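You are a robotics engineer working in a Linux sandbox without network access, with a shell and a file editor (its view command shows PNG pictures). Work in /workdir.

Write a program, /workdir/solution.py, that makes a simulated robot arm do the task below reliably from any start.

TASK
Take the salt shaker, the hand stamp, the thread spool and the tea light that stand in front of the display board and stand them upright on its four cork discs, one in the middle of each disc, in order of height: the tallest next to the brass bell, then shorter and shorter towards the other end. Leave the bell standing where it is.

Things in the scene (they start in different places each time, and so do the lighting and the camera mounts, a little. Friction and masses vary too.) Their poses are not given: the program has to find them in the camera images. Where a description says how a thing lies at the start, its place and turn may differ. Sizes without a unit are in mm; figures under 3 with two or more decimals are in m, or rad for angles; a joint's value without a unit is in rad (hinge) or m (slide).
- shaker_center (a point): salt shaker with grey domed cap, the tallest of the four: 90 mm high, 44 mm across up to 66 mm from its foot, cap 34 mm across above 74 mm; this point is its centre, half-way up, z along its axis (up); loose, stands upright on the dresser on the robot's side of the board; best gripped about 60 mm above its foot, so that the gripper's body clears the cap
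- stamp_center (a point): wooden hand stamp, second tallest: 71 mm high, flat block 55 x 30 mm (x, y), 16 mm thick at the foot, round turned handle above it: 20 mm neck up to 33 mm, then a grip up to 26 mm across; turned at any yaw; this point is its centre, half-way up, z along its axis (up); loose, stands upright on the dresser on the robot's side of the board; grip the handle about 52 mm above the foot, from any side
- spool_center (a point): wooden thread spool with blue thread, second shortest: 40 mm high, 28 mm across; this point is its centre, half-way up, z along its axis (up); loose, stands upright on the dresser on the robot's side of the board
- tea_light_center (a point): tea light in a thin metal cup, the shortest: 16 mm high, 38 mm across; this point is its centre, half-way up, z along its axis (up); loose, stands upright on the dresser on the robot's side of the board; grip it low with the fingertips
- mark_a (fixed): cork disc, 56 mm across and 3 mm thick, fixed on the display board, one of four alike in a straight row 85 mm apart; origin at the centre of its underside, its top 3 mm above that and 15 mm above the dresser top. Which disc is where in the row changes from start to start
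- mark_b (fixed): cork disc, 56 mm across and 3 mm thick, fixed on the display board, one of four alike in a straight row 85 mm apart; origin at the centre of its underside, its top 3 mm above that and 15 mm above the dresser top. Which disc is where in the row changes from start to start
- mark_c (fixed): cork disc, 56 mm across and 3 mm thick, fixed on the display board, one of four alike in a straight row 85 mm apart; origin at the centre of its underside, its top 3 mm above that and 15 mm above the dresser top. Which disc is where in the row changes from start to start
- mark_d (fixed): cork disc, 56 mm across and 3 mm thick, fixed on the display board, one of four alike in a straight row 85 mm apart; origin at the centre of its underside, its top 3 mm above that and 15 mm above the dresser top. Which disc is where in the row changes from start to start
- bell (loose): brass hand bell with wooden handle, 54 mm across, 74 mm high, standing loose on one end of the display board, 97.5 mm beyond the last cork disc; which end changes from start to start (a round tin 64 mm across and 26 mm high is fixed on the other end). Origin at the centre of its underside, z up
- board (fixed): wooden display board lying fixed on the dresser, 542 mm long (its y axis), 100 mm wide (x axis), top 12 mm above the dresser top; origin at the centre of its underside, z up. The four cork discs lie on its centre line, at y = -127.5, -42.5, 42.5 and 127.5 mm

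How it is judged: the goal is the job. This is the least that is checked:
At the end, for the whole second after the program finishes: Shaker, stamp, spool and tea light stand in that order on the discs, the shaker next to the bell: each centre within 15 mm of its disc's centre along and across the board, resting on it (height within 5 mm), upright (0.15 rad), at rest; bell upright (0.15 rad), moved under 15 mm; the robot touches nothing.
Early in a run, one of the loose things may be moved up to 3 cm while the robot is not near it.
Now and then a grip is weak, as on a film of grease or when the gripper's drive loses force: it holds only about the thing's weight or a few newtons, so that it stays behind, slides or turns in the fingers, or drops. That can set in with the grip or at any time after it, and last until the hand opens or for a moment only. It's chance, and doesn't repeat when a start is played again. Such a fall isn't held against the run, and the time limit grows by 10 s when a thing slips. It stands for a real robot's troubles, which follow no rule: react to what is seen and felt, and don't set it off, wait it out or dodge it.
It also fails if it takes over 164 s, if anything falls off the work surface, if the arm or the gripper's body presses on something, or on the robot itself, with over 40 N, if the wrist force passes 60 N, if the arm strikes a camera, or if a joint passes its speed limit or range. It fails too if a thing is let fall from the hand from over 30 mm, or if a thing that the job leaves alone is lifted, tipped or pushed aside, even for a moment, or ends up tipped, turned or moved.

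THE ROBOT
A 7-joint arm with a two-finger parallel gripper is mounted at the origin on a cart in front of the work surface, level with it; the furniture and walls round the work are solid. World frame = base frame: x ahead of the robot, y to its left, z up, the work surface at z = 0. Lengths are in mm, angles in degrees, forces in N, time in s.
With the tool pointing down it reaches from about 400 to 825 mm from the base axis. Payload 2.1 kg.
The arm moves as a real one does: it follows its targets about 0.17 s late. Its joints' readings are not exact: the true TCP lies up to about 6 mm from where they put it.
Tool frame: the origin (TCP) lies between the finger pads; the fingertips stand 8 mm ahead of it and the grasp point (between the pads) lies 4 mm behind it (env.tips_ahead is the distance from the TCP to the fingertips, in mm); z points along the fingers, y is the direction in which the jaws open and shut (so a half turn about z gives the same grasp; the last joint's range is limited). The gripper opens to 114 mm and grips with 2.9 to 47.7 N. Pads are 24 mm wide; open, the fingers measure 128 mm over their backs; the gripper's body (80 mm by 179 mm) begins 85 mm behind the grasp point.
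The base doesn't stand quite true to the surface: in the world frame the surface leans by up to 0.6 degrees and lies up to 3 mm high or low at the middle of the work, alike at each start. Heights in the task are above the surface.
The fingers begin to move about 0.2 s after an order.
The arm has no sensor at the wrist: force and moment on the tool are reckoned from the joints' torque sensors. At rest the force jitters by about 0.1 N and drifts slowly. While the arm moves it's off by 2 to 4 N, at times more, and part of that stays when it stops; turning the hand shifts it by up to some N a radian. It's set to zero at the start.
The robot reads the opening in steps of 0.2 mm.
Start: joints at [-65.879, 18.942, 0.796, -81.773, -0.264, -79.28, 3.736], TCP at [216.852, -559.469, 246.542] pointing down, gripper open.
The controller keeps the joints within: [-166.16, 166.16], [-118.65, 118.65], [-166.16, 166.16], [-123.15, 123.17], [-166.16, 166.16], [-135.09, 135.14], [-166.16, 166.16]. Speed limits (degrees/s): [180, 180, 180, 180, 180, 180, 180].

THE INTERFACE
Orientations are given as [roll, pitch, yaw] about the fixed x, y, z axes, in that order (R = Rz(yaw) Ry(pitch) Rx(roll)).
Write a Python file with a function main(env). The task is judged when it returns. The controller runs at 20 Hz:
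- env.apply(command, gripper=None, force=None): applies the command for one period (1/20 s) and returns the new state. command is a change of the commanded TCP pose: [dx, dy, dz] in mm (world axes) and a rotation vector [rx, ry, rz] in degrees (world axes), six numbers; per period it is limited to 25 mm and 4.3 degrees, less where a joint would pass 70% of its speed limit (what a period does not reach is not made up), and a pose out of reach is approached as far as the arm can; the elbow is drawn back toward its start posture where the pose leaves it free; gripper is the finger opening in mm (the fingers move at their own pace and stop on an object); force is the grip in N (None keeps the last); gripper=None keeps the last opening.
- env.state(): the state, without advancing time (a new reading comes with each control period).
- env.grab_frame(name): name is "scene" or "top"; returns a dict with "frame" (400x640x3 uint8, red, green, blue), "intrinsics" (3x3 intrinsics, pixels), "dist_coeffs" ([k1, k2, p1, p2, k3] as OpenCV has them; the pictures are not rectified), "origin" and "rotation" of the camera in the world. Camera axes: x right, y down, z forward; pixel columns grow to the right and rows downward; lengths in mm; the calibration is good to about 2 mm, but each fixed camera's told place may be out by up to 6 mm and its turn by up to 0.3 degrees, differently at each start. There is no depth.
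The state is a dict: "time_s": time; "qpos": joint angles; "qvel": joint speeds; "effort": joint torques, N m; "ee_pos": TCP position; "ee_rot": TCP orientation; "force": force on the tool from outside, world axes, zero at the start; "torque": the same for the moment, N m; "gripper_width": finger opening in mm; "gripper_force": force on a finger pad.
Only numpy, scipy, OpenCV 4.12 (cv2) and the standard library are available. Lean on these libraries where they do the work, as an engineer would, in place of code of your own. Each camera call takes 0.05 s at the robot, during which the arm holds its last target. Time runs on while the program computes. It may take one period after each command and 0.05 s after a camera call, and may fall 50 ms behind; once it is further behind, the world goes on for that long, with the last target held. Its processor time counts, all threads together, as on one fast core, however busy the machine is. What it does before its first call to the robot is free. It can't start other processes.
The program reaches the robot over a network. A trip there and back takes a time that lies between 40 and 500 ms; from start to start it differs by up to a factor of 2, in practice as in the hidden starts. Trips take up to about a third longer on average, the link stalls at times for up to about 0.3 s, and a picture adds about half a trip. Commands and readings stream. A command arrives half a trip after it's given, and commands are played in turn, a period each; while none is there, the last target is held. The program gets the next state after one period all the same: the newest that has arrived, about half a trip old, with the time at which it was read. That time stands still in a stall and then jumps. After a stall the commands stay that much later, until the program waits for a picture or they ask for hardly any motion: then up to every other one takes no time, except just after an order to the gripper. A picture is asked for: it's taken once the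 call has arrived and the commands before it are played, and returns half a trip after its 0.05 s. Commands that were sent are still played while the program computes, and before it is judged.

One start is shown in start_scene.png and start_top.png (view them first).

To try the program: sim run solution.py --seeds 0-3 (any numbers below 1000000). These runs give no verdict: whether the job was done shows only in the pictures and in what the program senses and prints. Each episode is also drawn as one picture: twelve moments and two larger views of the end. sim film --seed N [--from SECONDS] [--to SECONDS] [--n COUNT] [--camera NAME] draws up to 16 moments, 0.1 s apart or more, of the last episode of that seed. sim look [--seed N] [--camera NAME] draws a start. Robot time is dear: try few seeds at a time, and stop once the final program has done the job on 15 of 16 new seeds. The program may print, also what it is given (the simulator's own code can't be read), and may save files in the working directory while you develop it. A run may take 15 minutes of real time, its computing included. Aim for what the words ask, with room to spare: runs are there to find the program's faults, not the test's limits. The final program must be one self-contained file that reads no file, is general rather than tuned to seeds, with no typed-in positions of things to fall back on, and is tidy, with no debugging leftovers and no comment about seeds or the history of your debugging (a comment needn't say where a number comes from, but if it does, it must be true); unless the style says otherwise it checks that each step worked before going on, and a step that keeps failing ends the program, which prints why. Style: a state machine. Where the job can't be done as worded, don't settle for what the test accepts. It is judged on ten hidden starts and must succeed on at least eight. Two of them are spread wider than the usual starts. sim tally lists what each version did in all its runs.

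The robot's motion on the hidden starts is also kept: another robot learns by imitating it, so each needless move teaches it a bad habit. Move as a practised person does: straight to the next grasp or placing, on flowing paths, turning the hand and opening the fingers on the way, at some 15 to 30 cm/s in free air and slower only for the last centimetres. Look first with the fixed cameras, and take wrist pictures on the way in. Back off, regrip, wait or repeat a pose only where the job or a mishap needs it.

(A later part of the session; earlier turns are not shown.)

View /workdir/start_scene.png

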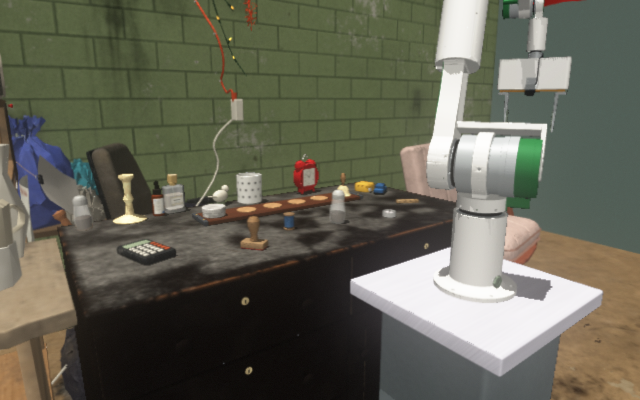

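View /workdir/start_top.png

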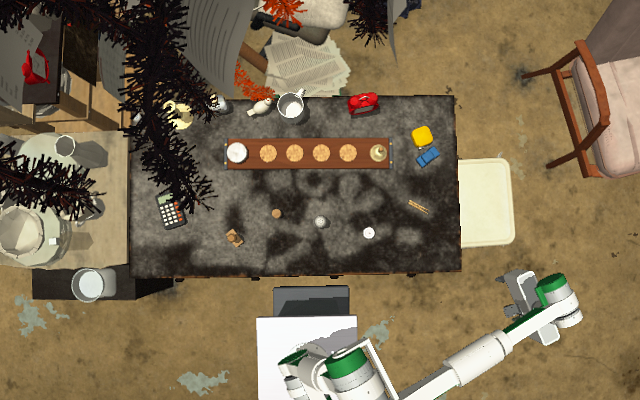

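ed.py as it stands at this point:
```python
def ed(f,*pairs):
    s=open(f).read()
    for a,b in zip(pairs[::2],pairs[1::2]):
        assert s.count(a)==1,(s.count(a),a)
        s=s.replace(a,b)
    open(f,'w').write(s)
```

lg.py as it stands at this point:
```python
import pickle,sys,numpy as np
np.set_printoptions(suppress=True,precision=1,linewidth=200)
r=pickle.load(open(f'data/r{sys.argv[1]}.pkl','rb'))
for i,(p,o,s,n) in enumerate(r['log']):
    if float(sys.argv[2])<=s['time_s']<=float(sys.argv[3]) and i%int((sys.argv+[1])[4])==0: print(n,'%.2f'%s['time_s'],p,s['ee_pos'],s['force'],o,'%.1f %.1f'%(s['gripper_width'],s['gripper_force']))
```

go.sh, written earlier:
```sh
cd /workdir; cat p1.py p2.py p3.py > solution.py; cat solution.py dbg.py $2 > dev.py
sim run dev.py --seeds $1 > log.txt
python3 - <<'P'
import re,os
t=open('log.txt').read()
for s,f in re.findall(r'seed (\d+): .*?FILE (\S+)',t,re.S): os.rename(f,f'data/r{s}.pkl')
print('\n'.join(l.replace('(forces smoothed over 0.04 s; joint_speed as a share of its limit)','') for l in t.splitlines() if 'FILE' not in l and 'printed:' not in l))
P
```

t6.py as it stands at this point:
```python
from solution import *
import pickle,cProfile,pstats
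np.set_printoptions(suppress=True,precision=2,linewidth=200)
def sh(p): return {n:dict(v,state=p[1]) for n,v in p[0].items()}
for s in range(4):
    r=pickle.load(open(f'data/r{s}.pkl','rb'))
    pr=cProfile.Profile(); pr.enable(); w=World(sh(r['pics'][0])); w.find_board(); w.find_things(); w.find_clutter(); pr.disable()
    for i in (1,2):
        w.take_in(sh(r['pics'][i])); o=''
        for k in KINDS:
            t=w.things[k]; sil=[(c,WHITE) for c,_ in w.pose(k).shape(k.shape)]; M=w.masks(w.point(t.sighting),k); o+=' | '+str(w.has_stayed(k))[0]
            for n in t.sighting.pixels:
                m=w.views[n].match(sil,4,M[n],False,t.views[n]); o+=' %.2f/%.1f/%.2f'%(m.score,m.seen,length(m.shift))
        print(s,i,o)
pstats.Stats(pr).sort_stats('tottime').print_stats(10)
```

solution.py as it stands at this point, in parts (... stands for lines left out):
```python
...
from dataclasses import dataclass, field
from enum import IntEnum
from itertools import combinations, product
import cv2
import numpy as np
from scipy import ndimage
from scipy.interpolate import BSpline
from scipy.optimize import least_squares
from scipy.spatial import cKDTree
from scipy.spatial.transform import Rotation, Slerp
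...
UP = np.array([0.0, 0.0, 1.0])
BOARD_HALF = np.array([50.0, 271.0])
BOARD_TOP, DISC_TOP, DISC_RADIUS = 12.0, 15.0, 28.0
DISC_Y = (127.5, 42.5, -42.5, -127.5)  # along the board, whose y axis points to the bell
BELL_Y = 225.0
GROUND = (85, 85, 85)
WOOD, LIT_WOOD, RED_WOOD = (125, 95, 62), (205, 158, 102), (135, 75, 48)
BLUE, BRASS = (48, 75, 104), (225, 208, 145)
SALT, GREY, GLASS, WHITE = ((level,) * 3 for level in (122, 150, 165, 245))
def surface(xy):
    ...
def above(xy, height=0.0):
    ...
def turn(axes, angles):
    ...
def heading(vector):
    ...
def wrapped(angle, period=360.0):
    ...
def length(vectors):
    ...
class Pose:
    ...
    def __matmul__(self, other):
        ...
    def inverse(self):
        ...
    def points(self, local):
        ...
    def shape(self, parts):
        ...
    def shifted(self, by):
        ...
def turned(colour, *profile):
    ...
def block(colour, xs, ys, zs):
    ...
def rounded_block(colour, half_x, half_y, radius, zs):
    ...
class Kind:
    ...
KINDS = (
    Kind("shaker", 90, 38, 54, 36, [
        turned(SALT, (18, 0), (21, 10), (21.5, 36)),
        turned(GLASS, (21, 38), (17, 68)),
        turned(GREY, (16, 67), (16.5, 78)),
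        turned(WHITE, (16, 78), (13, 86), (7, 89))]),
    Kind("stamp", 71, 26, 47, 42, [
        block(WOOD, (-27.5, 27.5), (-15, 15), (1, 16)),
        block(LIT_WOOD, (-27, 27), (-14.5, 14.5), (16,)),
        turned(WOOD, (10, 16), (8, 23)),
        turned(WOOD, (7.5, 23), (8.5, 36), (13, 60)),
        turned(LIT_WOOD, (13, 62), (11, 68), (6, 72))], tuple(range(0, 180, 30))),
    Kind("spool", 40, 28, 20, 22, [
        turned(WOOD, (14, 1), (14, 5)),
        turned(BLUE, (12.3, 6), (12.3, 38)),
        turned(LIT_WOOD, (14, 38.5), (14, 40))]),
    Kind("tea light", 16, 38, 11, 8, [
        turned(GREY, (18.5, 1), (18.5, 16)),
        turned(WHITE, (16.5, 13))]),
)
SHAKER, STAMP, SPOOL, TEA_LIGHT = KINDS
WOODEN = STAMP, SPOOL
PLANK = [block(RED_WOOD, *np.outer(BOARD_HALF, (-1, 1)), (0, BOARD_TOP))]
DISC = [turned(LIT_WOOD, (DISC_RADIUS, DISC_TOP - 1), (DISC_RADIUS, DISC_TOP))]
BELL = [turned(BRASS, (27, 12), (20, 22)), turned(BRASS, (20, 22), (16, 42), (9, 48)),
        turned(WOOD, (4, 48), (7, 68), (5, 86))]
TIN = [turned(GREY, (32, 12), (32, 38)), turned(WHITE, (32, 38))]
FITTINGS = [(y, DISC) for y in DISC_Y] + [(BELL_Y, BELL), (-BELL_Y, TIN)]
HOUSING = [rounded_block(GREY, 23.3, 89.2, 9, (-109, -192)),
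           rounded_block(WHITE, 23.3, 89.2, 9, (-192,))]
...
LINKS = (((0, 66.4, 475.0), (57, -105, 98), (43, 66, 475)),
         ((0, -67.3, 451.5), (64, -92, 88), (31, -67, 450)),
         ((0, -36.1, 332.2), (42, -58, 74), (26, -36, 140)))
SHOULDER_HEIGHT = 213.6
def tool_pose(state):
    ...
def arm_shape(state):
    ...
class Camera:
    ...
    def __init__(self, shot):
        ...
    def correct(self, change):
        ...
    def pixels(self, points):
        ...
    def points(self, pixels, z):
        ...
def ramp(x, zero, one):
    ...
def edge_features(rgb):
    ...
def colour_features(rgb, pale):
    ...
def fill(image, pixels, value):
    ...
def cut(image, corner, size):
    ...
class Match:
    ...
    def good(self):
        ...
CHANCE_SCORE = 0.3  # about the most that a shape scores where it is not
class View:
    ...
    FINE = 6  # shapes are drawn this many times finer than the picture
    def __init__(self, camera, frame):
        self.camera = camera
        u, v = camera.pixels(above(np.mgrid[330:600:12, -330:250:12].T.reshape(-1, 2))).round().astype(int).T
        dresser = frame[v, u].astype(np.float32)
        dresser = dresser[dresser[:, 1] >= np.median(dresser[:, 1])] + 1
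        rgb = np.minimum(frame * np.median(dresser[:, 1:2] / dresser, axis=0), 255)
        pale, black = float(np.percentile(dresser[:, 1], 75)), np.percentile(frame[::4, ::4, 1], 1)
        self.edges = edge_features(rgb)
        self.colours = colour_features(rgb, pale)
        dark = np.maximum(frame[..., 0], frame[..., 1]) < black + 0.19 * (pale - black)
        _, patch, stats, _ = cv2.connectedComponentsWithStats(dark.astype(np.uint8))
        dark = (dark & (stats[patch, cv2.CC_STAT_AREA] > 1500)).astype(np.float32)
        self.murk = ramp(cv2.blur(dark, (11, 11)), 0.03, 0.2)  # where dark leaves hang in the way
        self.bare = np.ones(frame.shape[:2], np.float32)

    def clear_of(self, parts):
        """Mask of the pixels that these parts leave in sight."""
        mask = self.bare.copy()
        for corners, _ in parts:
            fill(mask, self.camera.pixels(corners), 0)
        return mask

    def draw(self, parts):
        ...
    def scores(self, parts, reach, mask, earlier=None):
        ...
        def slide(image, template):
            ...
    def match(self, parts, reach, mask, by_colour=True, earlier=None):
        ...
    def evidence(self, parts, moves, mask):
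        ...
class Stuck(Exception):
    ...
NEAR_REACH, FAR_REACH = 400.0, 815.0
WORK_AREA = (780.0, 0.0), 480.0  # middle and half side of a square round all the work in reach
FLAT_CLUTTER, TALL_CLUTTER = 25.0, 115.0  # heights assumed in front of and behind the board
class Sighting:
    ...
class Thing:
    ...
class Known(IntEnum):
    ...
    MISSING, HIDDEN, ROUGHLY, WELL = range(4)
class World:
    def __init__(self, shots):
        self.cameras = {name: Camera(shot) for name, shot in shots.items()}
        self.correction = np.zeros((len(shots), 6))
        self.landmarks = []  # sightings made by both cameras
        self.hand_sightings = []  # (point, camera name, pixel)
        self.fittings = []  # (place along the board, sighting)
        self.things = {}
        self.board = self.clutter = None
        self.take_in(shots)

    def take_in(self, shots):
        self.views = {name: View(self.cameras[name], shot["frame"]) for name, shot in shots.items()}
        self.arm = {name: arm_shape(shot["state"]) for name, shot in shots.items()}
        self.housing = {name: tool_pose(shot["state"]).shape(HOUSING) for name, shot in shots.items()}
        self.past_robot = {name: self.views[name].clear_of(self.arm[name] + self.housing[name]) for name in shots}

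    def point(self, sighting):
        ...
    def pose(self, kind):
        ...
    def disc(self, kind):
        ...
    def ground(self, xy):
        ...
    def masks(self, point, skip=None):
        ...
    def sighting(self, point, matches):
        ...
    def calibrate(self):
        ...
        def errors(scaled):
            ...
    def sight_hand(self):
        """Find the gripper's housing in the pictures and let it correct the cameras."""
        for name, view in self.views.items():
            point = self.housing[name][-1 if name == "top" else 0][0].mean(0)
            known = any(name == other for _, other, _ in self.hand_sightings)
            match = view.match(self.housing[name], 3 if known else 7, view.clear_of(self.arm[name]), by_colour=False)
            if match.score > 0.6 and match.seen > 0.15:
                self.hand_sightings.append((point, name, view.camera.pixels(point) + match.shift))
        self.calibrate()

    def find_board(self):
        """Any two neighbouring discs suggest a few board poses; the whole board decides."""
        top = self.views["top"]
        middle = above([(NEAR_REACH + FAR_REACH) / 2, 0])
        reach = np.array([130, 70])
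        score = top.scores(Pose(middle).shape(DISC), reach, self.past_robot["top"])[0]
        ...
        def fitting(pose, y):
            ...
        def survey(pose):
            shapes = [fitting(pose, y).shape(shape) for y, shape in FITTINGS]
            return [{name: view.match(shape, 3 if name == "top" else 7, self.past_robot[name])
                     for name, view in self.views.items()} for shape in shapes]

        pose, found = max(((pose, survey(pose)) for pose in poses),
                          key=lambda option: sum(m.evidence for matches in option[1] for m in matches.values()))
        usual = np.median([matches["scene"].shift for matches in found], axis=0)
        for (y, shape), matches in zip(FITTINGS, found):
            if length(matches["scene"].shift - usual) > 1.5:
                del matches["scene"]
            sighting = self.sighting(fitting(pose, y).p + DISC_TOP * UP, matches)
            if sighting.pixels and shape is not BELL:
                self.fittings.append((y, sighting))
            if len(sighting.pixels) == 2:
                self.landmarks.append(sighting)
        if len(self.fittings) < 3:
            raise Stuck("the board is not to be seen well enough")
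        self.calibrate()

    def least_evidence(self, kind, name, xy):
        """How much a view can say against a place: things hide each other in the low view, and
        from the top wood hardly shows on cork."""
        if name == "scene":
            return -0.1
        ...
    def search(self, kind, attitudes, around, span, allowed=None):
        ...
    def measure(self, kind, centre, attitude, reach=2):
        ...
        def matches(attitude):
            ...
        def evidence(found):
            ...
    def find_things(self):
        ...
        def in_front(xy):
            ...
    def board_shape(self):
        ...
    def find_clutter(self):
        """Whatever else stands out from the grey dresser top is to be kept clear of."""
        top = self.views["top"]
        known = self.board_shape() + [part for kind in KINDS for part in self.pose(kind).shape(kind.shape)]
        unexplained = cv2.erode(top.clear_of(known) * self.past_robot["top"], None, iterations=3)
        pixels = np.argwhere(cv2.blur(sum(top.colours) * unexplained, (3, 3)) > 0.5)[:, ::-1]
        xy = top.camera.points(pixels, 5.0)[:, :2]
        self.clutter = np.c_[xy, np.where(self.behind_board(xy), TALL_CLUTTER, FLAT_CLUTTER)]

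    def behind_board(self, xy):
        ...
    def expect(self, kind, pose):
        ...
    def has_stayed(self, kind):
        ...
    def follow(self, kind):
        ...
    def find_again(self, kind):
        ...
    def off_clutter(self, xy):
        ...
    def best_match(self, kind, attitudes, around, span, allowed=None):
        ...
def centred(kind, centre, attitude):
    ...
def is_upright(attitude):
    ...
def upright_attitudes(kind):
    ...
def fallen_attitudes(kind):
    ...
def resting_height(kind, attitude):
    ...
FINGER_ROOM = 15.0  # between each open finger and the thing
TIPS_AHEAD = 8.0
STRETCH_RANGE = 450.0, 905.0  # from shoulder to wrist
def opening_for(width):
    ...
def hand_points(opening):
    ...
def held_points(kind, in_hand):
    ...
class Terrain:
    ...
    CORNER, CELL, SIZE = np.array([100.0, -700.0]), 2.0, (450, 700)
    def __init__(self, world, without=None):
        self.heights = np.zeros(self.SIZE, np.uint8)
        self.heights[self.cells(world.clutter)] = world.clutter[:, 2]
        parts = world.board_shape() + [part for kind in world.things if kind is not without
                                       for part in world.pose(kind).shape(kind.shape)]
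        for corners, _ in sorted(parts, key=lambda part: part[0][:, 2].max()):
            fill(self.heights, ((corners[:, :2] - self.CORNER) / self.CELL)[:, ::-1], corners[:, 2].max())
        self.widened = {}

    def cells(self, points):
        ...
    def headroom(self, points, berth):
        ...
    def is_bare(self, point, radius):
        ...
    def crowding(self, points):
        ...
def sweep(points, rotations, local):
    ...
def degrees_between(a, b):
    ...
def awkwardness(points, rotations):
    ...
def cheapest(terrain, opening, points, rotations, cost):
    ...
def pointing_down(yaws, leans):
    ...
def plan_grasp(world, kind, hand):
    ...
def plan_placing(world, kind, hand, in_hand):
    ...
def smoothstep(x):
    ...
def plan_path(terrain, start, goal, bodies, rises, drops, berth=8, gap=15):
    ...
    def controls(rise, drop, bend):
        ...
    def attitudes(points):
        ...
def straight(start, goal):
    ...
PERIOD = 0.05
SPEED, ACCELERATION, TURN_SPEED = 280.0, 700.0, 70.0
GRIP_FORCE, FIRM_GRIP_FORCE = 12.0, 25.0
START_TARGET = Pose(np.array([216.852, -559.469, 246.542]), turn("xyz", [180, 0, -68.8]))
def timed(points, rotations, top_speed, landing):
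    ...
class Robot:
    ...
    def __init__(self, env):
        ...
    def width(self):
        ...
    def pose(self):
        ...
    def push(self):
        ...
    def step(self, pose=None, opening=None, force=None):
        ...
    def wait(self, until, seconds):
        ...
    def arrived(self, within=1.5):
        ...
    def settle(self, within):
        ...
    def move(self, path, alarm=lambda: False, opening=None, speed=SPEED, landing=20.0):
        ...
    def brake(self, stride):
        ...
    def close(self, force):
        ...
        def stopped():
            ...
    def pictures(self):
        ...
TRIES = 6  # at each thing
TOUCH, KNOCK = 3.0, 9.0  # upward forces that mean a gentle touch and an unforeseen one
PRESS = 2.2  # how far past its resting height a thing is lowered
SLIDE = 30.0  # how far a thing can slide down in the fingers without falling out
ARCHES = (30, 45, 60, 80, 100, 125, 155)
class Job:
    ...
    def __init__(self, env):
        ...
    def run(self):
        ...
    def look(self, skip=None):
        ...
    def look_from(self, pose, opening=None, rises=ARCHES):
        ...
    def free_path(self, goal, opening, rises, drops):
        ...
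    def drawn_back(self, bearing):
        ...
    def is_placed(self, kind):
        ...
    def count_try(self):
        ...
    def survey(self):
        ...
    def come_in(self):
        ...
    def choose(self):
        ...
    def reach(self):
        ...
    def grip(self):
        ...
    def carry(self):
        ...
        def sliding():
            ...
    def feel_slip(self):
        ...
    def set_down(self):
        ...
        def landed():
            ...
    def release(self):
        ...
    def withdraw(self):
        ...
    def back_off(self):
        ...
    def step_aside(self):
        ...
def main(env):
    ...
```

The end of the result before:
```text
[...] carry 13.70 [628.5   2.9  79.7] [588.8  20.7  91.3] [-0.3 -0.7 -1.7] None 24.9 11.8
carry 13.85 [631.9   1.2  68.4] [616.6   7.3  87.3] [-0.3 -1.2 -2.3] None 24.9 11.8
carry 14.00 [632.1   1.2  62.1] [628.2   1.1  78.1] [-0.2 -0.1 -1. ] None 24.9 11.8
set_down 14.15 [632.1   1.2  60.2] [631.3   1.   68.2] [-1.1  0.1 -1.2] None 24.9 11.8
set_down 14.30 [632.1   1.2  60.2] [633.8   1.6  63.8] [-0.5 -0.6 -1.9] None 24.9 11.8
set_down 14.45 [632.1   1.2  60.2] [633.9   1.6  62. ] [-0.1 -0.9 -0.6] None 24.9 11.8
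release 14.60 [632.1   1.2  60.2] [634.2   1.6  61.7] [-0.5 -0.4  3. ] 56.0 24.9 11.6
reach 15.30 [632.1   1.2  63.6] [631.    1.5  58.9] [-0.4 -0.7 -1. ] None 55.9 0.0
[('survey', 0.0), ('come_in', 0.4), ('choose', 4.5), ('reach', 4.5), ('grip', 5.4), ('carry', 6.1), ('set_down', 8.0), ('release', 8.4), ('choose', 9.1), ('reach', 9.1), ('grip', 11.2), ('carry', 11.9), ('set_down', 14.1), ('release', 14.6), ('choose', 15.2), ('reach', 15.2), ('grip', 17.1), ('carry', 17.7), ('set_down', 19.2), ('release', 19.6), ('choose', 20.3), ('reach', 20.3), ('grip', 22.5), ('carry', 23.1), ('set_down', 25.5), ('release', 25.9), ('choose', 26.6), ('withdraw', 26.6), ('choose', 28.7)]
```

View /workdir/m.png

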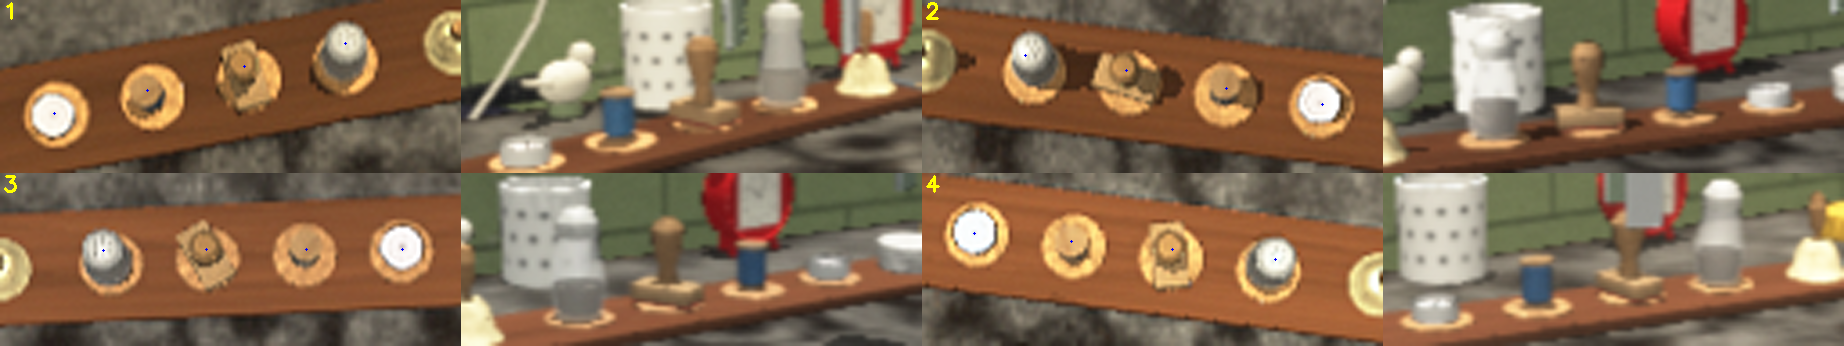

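```bash
cd /workdir; python3 - <<'E'
from ed import ed
ed('p1.py',"        self.camera = camera\n","        self.camera, self.frame = camera, frame.astype(np.float32)\n",
"    def clear_of(self",'''    def ignore_background(self, first, background):
        """Blank out what still looks as it did in the first view, within the background mask."""
        gain = np.median((first.frame[::8, ::8] + 1) / (self.frame[::8, ::8] + 1), axis=(0, 1))
        change = cv2.GaussianBlur(length(cv2.GaussianBlur(self.frame * gain - first.frame, (0, 0), 0.7)), (0, 0), 0.7)
        keep = 1 - background * ramp(change, 20, 8)
        self.edges *= keep[..., None]
        self.colours = [colour * keep for colour in self.colours]

    def clear_of(self''')
ed('p2.py',"        self.board = self.clutter = None\n","        self.backgrounds = {}  # by camera: (first view, mask of where it showed none of the things)\n        self.board = self.clutter = None\n",
"        self.arm = {name","        for name, background in self.backgrounds.items():\n            self.views[name].ignore_background(*background)\n        self.arm = {name",
"""        self.calibrate()

    def board_shape""","""        self.calibrate()
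        self.backgrounds = {name: (view, cv2.erode(view.clear_of(self.things_shape()), None, iterations=3))
                            for name, view in self.views.items()}

    def things_shape(self, without=None):
        return [part for kind in KINDS if kind is not without for part in self.pose(kind).shape(kind.shape)]

    def board_shape""",
"self.board_shape() + [part for kind in KINDS for part in self.pose(kind).shape(kind.shape)]","self.board_shape() + self.things_shape()")
ed('p3.py',"""[part for kind in world.things if kind is not without
                                       for part in world.pose(kind).shape(kind.shape)]""","world.things_shape(without)")
E
cat p1.py p2.py p3.py > solution.py
python3 - <<'E'
from solution import *
import pickle
np.set_printoptions(suppress=True,precision=1,linewidth=200)
for s in range(1,5):
    r=pickle.load(open(f'data/r{s}.pkl','rb')); w=World(r['pics'][0]); w.find_board(); w.find_things(); w.find_clutter()
    for k in KINDS: w.expect(k,Pose(w.disc(k)))
    for p in r['pics'][1:]: w.take_in(p); w.sight_hand()
    for bg in (1,0):
        if not bg: w.backgrounds={}; w.take_in(p)
        print(s,bg,*['%.2f %s %s'%(e,''.join(x[0] for x in t.sighting.pixels),(w.point(t.sighting)-w.disc(k))[:2]) for k in KINDS for e,t in [w.best_match(k,upright_attitudes(k),w.disc(k),45)]], (abs(w.views['scene'].edges).sum(2)>.05).mean().round(2))
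E
cat > hook.py <<'E'

def hook(job,cur):
    # test only: let one thing fall part-way through its first carry
    env=job.robot.env; st={'n':0,'done':False}
    class E:
        state=staticmethod(env.state); grab_frame=staticmethod(env.grab_frame)
        def apply(self,c,gripper=None,force=None):
            if cur[0]=='carry' and not st['done']:
                if 'k' not in st:
                    rng=np.random.default_rng(int(abs(job.world.cameras['top'].told.p[1])*1000)); st['k']=KINDS[rng.choice([0,0,1,1,2,2,3])]; st['at']=rng.integers(3,16)
                if job.kind is st['k']: st['n']+=1
            elif st['n']: st['n']+=1
            if st['n'] and not st['done']:
                if st['n']==st['at']: gripper=job.held_width+12; st['w']=job.robot.width; print('  FORCED DROP',job.kind.name,st['at'])
                if st['n']==st['at']+6: gripper=0; st['done']=True
            s=dict(env.apply(c,gripper=gripper,force=force))
            if cur[0]=='carry' and 'w' in st: s['gripper_width']=min(s['gripper_width'],st['w'])
            if cur[0]=='back_off': st.pop('w',0)
            return s
    job.robot.env=E()
E
bash go.sh 5-9 hook.py | grep -v "look t=.*0. 0.\] *$"
```

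```text
1 1 0.58 ts [ 2.2 -0.3] 0.14 s [-11.5   8.8] 0.17 s [0.3 1.8] 0.64 ts [-1.8  1.4] 0.1
1 0 0.61 ts [ 2.1 -0.7] 0.13 s [-12.    9.1] 0.24 s [1.2 1.9] 0.72 ts [-1.7  1.5] 0.69
2 1 0.21 t [ 3.8 -3.9] 0.27 s [-6.2  6.9] 0.29 s [2.8 2.1] 0.72 ts [2.  2.3] 0.09
2 0 0.34 ts [ 3.8 -3.2] 0.29 s [-6.6  7.2] 0.37 s [2.7 2.8] 0.80 ts [2.2 2.8] 0.69
3 1 0.54 ts [0.7 1.5] 0.41 s [2.1 1.5] 0.30 s [12.7 -6.9] 0.66 ts [1.5 0.3] 0.11
3 0 0.56 ts [0.6 1.5] 0.43 s [2.2 1.2] 0.36 s [ 2.6 -0. ] 0.76 ts [1.7 0.4] 0.69
4 1 0.70 ts [ 1.2 -0.5] 0.31 ts [1.9 0.8] 0.28 s [-2.6  2.1] 0.66 ts [0.9 0. ] 0.14
4 0 0.71 ts [ 0.9 -0.6] 0.29 ts [2.1 0.7] 0.35 s [-2.   1.9] 0.73 ts [1.1 0.3] 0.7
seed 5: ran (42.26 s, 3.17 s of it while the program computed)
  peaks : {'wrist_N': 8.84, 'joint_speed': 0.3}
      FORCED DROP spool 12
    20.7 >> feel_slip spool w 0.4 [627.8 137.3  62.2]
    20.7 >> back_off spool w 0.4 [627.8 137.3  62.2]
    21.4 >> step_aside spool w 43.0 [661.9 121.8  98.6]
      find_again spool WELL [461.  214.9   0.9] axis [0. 0. 1.] ['top', 'scene'] 0.5s
    final ts[ 3.  -1.6] s[1.  2.2] s[1.6 2. ] ts[1.3 0.2]
seed 6: ran (53.01 s, 4.14 s of it while the program computed)
  peaks : {'wrist_N': 15.82, 'joint_speed': 0.69}
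      FORCED DROP shaker 6
    7.5 >> feel_slip shaker w 0.4 [536.5  38.9  93.4]
    7.5 >> back_off shaker w 0.4 [536.5  38.9  93.4]
    8.0 >> step_aside shaker w 26.1 [551.8  67.9 107.4]
      find_again shaker WELL [446.9 -75.3  24.2] axis [ 1.   0.1 -0.1] ['top', 'scene'] 0.7s
    20.4 >> back_off stamp w 56.1 [ 463.6 -228.6   72. ]
    21.5 >> step_aside stamp w 71.2 [ 461.8 -233.3  100. ]
      find_again shaker ROUGHLY [518.9 183.3  24.1] axis [-0.1 -1.  -0.1] ['scene'] 0.2s
      find_again stamp WELL [ 464.9 -211.1    0.9] axis [0. 0. 1.] ['top', 'scene'] 0.3s
    final ts[1.1 3.7] s[-1.9  3.5] s[3.5 2.1] ts[2.9 1.8]
seed 7: ran (49.0 s, 4.56 s of it while the program computed)
  peaks : {'wrist_N': 6.8, 'joint_speed': 0.44}
      look t=4.9 hand=ts cal[ 1.  -3.9] sha:MISS/ts[0. 0.] sta:WELL/ts[0. 0.] spo:WELL/s[0. 0.] tea:WELL/ts[22.9  7.8]
    4.9 >> step_aside shaker w 67.9 [489.1 -83.  113.8]
      find_again shaker WELL [489.4 -87.7   0.8] axis [0. 0. 1.] ['top', 'scene'] 0.2s
      FORCED DROP stamp 7
    17.0 >> feel_slip stamp w 0.4 [538.8 -77.8 141.7]
    17.0 >> back_off stamp w 0.4 [538.8 -77.8 141.7]
    17.3 >> step_aside stamp w 0.4 [549.  -42.7 154.4]
      find_again stamp WELL [ 517.6 -246.1    0.7] axis [0. 0. 1.] ['top', 'scene'] 1.1s
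    36.1 >> feel_slip tea light w 0.4 [533.9 150.1  44.7]
    36.1 >> back_off tea light w 0.4 [533.9 150.1  44.7]
    36.8 >> step_aside tea light w 49.8 [547.6 184.4  97.2]
      look t=39.0 hand=ts cal[ 0.1 -0. ] sha:WELL/ts[0. 0.] sta:HIDD/ts[0. 0.] spo:WELL/ts[0. 0.] tea:WELL/ts[-13.9 -40.8]
      find_again tea light WELL [520.  109.4   0.7] axis [0. 0. 1.] ['top', 'scene'] 0.0s
    final ts[1.8 3.7] s[-3.8 -1.3] s[-0.   1.8] s[-0.7  1.9]
seed 8: ran (46.93 s, 4.11 s of it while the program computed)
  peaks : {'wrist_N': 29.79, 'joint_speed': 0.22}
      FORCED DROP stamp 8
    16.6 >> feel_slip stamp w 0.6 [600.3  49.7  89. ]
    16.6 >> back_off stamp w 0.6 [600.3  49.7  89. ]
    17.1 >> step_aside stamp w 17.3 [624.6  91.1  95.6]
      find_again stamp WELL [513.8 -89.5   0.7] axis [0. 0. 1.] ['top', 'scene'] 1.1s
    final ts[-3.   2.7] s[-5.4  6. ] s[2.2 1.3] ts[1.6 0.5]
seed 9: ran (37.77 s, 3.28 s of it while the program computed)
  peaks : {'wrist_N': 6.85, 'joint_speed': 0.22}
      FORCED DROP spool 5
    18.2 >> feel_slip spool w 0.4 [ 541.5 -114.3   67. ]
    18.2 >> back_off spool w 0.4 [ 541.5 -114.3   67. ]
    18.9 >> step_aside spool w 47.5 [558.3 -85.1 106. ]
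      find_again spool WELL [ 487.1 -268.4    0.8] axis [0. 0. 1.] ['top', 'scene'] 0.6s
    final t[2.9 0. ] ts[2.9 0.6] s[1.2 1.6] ts[0.4 1.2]
seed 5 drawn, picture: /workdir/pics/film_45_5.png
seed 6 drawn, picture: /workdir/pics/film_45_6.png
seed 7 drawn, picture: /workdir/pics/film_45_7.png
seed 8 drawn, picture: /workdir/pics/film_45_8.png
seed 9 drawn, picture: /workdir/pics/film_45_9.png
5 run
```

```bash
cd /workdir; sed -n '/^seed 6: /,/^seed 7/p' log.txt | cut -c1-220;  sed -n '/^seed 8: /,/^seed 9/p' log.txt | cut -c1-220; python3 lg.py 7 35.0 36.3 2; python3 - <<'E'
import pickle,numpy as np
r=pickle.load(open('data/r8.pkl','rb')); i=np.argmax([np.linalg.norm(l[2]['force']) for l in r['log']]); t=r['log'][i][2]['time_s']; import os; os.system(f'python3 lg.py 8 {t-.8} {t+.3} 2')
from solution import *
r=pickle.load(open('data/r7.pkl','rb')); w=World(r['pics'][0]); w.find_board(); w.find_things(); k=SHAKER;t=w.things[k]; sil=[(c,WHITE) for c,_ in w.pose(k).shape(k.shape)]
for bg in(1,0):
    if not bg: w.backgrounds={}
    w.take_in(r['pics'][1]); print(w.views['scene'].match(sil,4,w.past_robot['scene'],False,t.views['scene']))
rows=[]
for s,i in((7,0),(7,1),(6,2),(6,3),(6,4)):
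    d=pickle.load(open(f'data/r{s}.pkl','rb'))['pics'][i]
    rows.append(np.hstack([cv2.resize(d['top']['frame'][130:245,190:430],None,fx=3,fy=3,interpolation=cv2.INTER_CUBIC),cv2.resize(d['scene']['frame'][145:260,190:430],None,fx=3,fy=3,interpolation=cv2.INTER_CUBIC)]))
cv2.imwrite('m.png',np.vstack(rows)[...,::-1])
E
sim film --seed 6 --from 12.5 --to 20.5 --n 16 --camera scene; cp pics/$(ls -t pics | head -1) m0.png
```

View /workdir/m.png

View /workdir/m0.png

```text
seed 6: ran (53.01 s, 4.14 s of it while the program computed)
  peaks (forces smoothed over 0.04 s; joint_speed as a share of its limit): {'wrist_N': 15.82, 'joint_speed': 0.69}
  printed:
      look t=4.6 hand=ts cal[-5.  -3.1] sha:WELL/ts[0. 0.] sta:WELL/ts[0. 0.] spo:WELL/ts[0. 0.] tea:WELL/ts[0. 0.]
      FORCED DROP shaker 6
    7.5 >> feel_slip shaker w 0.4 [536.5  38.9  93.4]
    7.5 >> back_off shaker w 0.4 [536.5  38.9  93.4]
    8.0 >> step_aside shaker w 26.1 [551.8  67.9 107.4]
      look t=10.0 hand=ts cal[ 2. -1.] sha:MISS/ts[0. 0.] sta:WELL/ts[0. 0.] spo:WELL/ts[0. 0.] tea:WELL/ts[0. 0.]
      find_again shaker WELL [446.9 -75.3  24.2] axis [ 1.   0.1 -0.1] ['top', 'scene'] 0.7s
    16.9 shaker w 41.4/41.4 dz -2.1 tgt -2.2 push 4.5  look t=17.5 hand=s cal[ 0.  -0.5] sha:HIDD/ts[0. 0.] sta:WELL/ts[0. 0.] spo:WELL/ts[0. 0.] tea:WELL/ts[0. 0.]
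    20.4 >> back_off stamp w 56.1 [ 463.6 -228.6   72. ]
    21.5 >> step_aside stamp w 71.2 [ 461.8 -233.3  100. ]
      look t=24.8 hand=ts cal[-0.6  0. ] sha:MISS/ts[0. 0.] sta:WELL/ts[0. 0.] spo:ROUG/s[-18.   -5.6] tea:WELL/ts[0. 0.]
      find_again shaker ROUGHLY [518.9 183.3  24.1] axis [-0.1 -1.  -0.1] ['scene'] 0.2s
      find_again stamp WELL [ 464.9 -211.1    0.9] axis [0. 0. 1.] ['top', 'scene'] 0.3s
    30.4 stamp w 25.7/25.7 dz 0.3 tgt -2.2 push 3.6  look t=30.9 hand=ts cal[-0.3 -0.5] sha:WELL/ts[1.6 4.3]LYING sta:HIDD/ts[0. 0.] spo:WELL/ts[-2.1  0.2] tea:WELL/ts[0. 0.]
    37.2 shaker w 41.8/41.8 dz -3.8 tgt -6.0 push -1.3  look t=37.7 hand=s cal[0.2 0.1] sha:HIDD/ts[0. 0.] sta:WELL/ts[0. 0.] spo:WELL/ts[0. 0.] tea:WELL/ts[0. 0.]
    42.4 spool w 27.7/27.7 dz 0.7 tgt -2.2 push 3.9  look t=42.9 hand=ts cal[-0.1 -0.2] sha:WELL/ts[0. 0.] sta:WELL/ts[0. 0.] spo:HIDD/ts[0. 0.] tea:WELL/ts[0. 0.]
    48.7 tea light w 35.9/35.9 dz 0.5 tgt -2.2 push 4.1  look t=49.2 hand=ts cal[-0.2 -0. ] sha:WELL/ts[0. 0.] sta:WELL/ts[0. 0.] spo:WELL/ts[0. 0.] tea:HIDD/ts[0. 0.]
      look t=51.4 hand=ts cal[-0.  0.] sha:WELL/ts[0. 0.] sta:WELL/ts[0. 0.] spo:WELL/ts[0. 0.] tea:WELL/ts[0. 0.]
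    final ts[1.1 3.7] s[-1.9  3.5] s[3.5 2.1] ts[2.9 1.8]
    FILE data/run_81423775.pkl
seed 7: ran (49.0 s, 4.56 s of it while the program computed)
seed 8: ran (46.93 s, 4.11 s of it while the program computed)
  peaks (forces smoothed over 0.04 s; joint_speed as a share of its limit): {'wrist_N': 29.79, 'joint_speed': 0.22}
  printed:
      look t=5.1 hand=ts cal[-2.8 -2.9] sha:WELL/t[0. 0.] sta:ROUG/s[16.8  4.5] spo:WELL/ts[0. 0.] tea:WELL/ts[0. 0.]
    11.2 shaker w 36.5/36.5 dz -0.1 tgt -2.2 push 3.6  look t=11.9 hand=ts cal[ 1.1 -1.4] sha:HIDD/ts[0. 0.] sta:WELL/ts[-0.6  0.1] spo:WELL/ts[0. 0.] tea:WELL/ts[0. 0.]
      FORCED DROP stamp 8
    16.6 >> feel_slip stamp w 0.6 [600.3  49.7  89. ]
    16.6 >> back_off stamp w 0.6 [600.3  49.7  89. ]
    17.1 >> step_aside stamp w 17.3 [624.6  91.1  95.6]
      look t=19.6 hand=ts cal[0.2 0.1] sha:WELL/ts[0. 0.] sta:MISS/ts[0. 0.] spo:WELL/ts[0. 0.] tea:WELL/ts[0. 0.]
      find_again stamp WELL [513.8 -89.5   0.7] axis [0. 0. 1.] ['top', 'scene'] 1.1s
    25.3 stamp w 24.7/24.3 dz 22.9 tgt -0.3 push 14.1  look t=25.9 hand=ts cal[-0.5  0.1] sha:WELL/ts[0. 0.] sta:HIDD/ts[0. 0.] spo:WELL/ts[0. 0.] tea:WELL/ts[0. 0.]
    31.3 spool w 27.7/27.7 dz 0.0 tgt -2.2 push 3.5  look t=32.0 hand=ts cal[-0.   0.2] sha:WELL/ts[0. 0.] sta:ROUG/s[-19.3  -9. ] spo:HIDD/ts[0. 0.] tea:WELL/ts[0. 0.]
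    37.7 tea light w 36.9/36.9 dz 0.1 tgt -2.2 push 4.0  look t=38.4 hand=ts cal[-0.2  0.1] sha:WELL/ts[0. 0.] sta:WELL/ts[ 4.8 -4.2] spo:WELL/ts[0. 0.] tea:HIDD/ts[0. 0.]
    42.0 stamp w 25.1/25.1 dz 0.1 tgt -2.2 push 3.1  look t=42.7 hand=ts cal[-0.1  0.1] sha:WELL/ts[0. 0.] sta:HIDD/ts[0. 0.] spo:WELL/ts[0. 0.] tea:WELL/ts[0. 0.]
      look t=45.2 hand=ts cal[0. 0.] sha:WELL/ts[0. 0.] sta:WELL/ts[0. 0.] spo:WELL/ts[0. 0.] tea:WELL/ts[0. 0.]
    final ts[-3.   2.7] s[-5.4  6. ] s[2.2 1.3] ts[1.6 0.5]
    FILE data/run_84718727.pkl
seed 9: ran (37.77 s, 3.28 s of it while the program computed)
grip 35.03 [515.2 107.9  11.7] [515.4 107.8  12. ] [-0.1 -1.6  0.1] None 52.2 0.0
grip 35.13 [515.2 107.9  11.7] [515.3 107.9  11.9] [-0.2 -2.1  0.2] None 39.0 0.0
grip 35.23 [515.2 107.9  11.7] [515.3 107.9  11.8] [-0.4 -2.2  0.8] None 36.7 12.0
carry 35.33 [515.2 107.9  15.1] [515.2 107.9  11.8] [-0.1 -2.2  1.3] None 36.1 7.3
carry 35.43 [515.4 108.4  25. ] [515.2 107.9  11.8] [-0.2 -2.2  1.5] None 36.1 5.7
carry 35.53 [516.9 112.2  33.7] [515.2 107.9  11.8] [-0.1 -2.2  1.2] None 36.1 5.6
carry 35.63 [521.  122.2  38.8] [513.8 107.7  14.1] [-0.4 -1.4  0. ] None 35.7 5.6
carry 35.73 [527.9 139.2  42. ] [512.5 108.3  22.6] [-0.7 -1.  -1. ] None 34.3 5.5
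carry 35.83 [537.3 160.2  44.3] [516.2 113.1  31.1] [ 0.1 -1.8 -0.7] None 8.6 0.0
carry 35.93 [544.2 175.3  45.7] [521.7 122.9  38.2] [-1.3 -1.8 -0.8] None 1.0 0.0
carry 36.03 [547.8 183.1  46.5] [529.9 140.5  43.3] [-1.  -2.3  0.1] None 0.4 0.0
back_off 36.13 [548.4 184.3  46.6] [537.5 159.5  45.8] [-0.2 -1.7  0.2] 68.0 0.4 0.0
back_off 36.23 [548.4 184.3  50. ] [545.  176.   47.1] [ 0.7 -1.1 -0.2] None 0.4 0.0
carry 24.57 [590.   33.6  85.7] [542.4 -44.3  81.9] [ 0.7 -0.4 -0.3] None 24.3 11.4
carry 24.67 [604.6  57.1  86.8] [556.3 -21.8  84.3] [ 0.5 -1.  -1.6] None 24.3 11.4
carry 24.77 [617.   77.2  86.8] [570.7   1.5  86.1] [ 0.2 -0.8 -0.6] None 24.3 11.4
carry 24.87 [625.8  91.4  85.1] [585.2  25.1  87.7] [ 0.2 -0.4 -1. ] None 24.3 11.4
carry 24.97 [630.4  98.9  80.5] [599.6  48.5  88.8] [ 1.4  1.2 -0.9] None 24.3 11.4
carry 25.06 [631.9 101.3  72.1] [612.4  69.7  89.1] [-0.6 -0.4 -0.7] None 24.3 11.4
carry 25.17 [632.  101.5  65.9] [623.3  87.7  87.6] [0.8 0.8 0.1] None 24.3 11.4
carry 25.27 [632.1 101.6  62.1] [626.9  92.8  85.4] [-3.2  0.2 13.3] None 24.3 12.4
Match(score=0.5303559303283691, seen=0.9999998807907104, evidence=-0.05208446830511093, shift=array([-0.07293472,  0.91338969]))
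Match(score=0.5303566455841064, seen=0.9999998807907104, evidence=-0.052084438502788544, shift=array([-0.07299314,  0.91338956]))
picture: /workdir/pics/part_5_6.png
```

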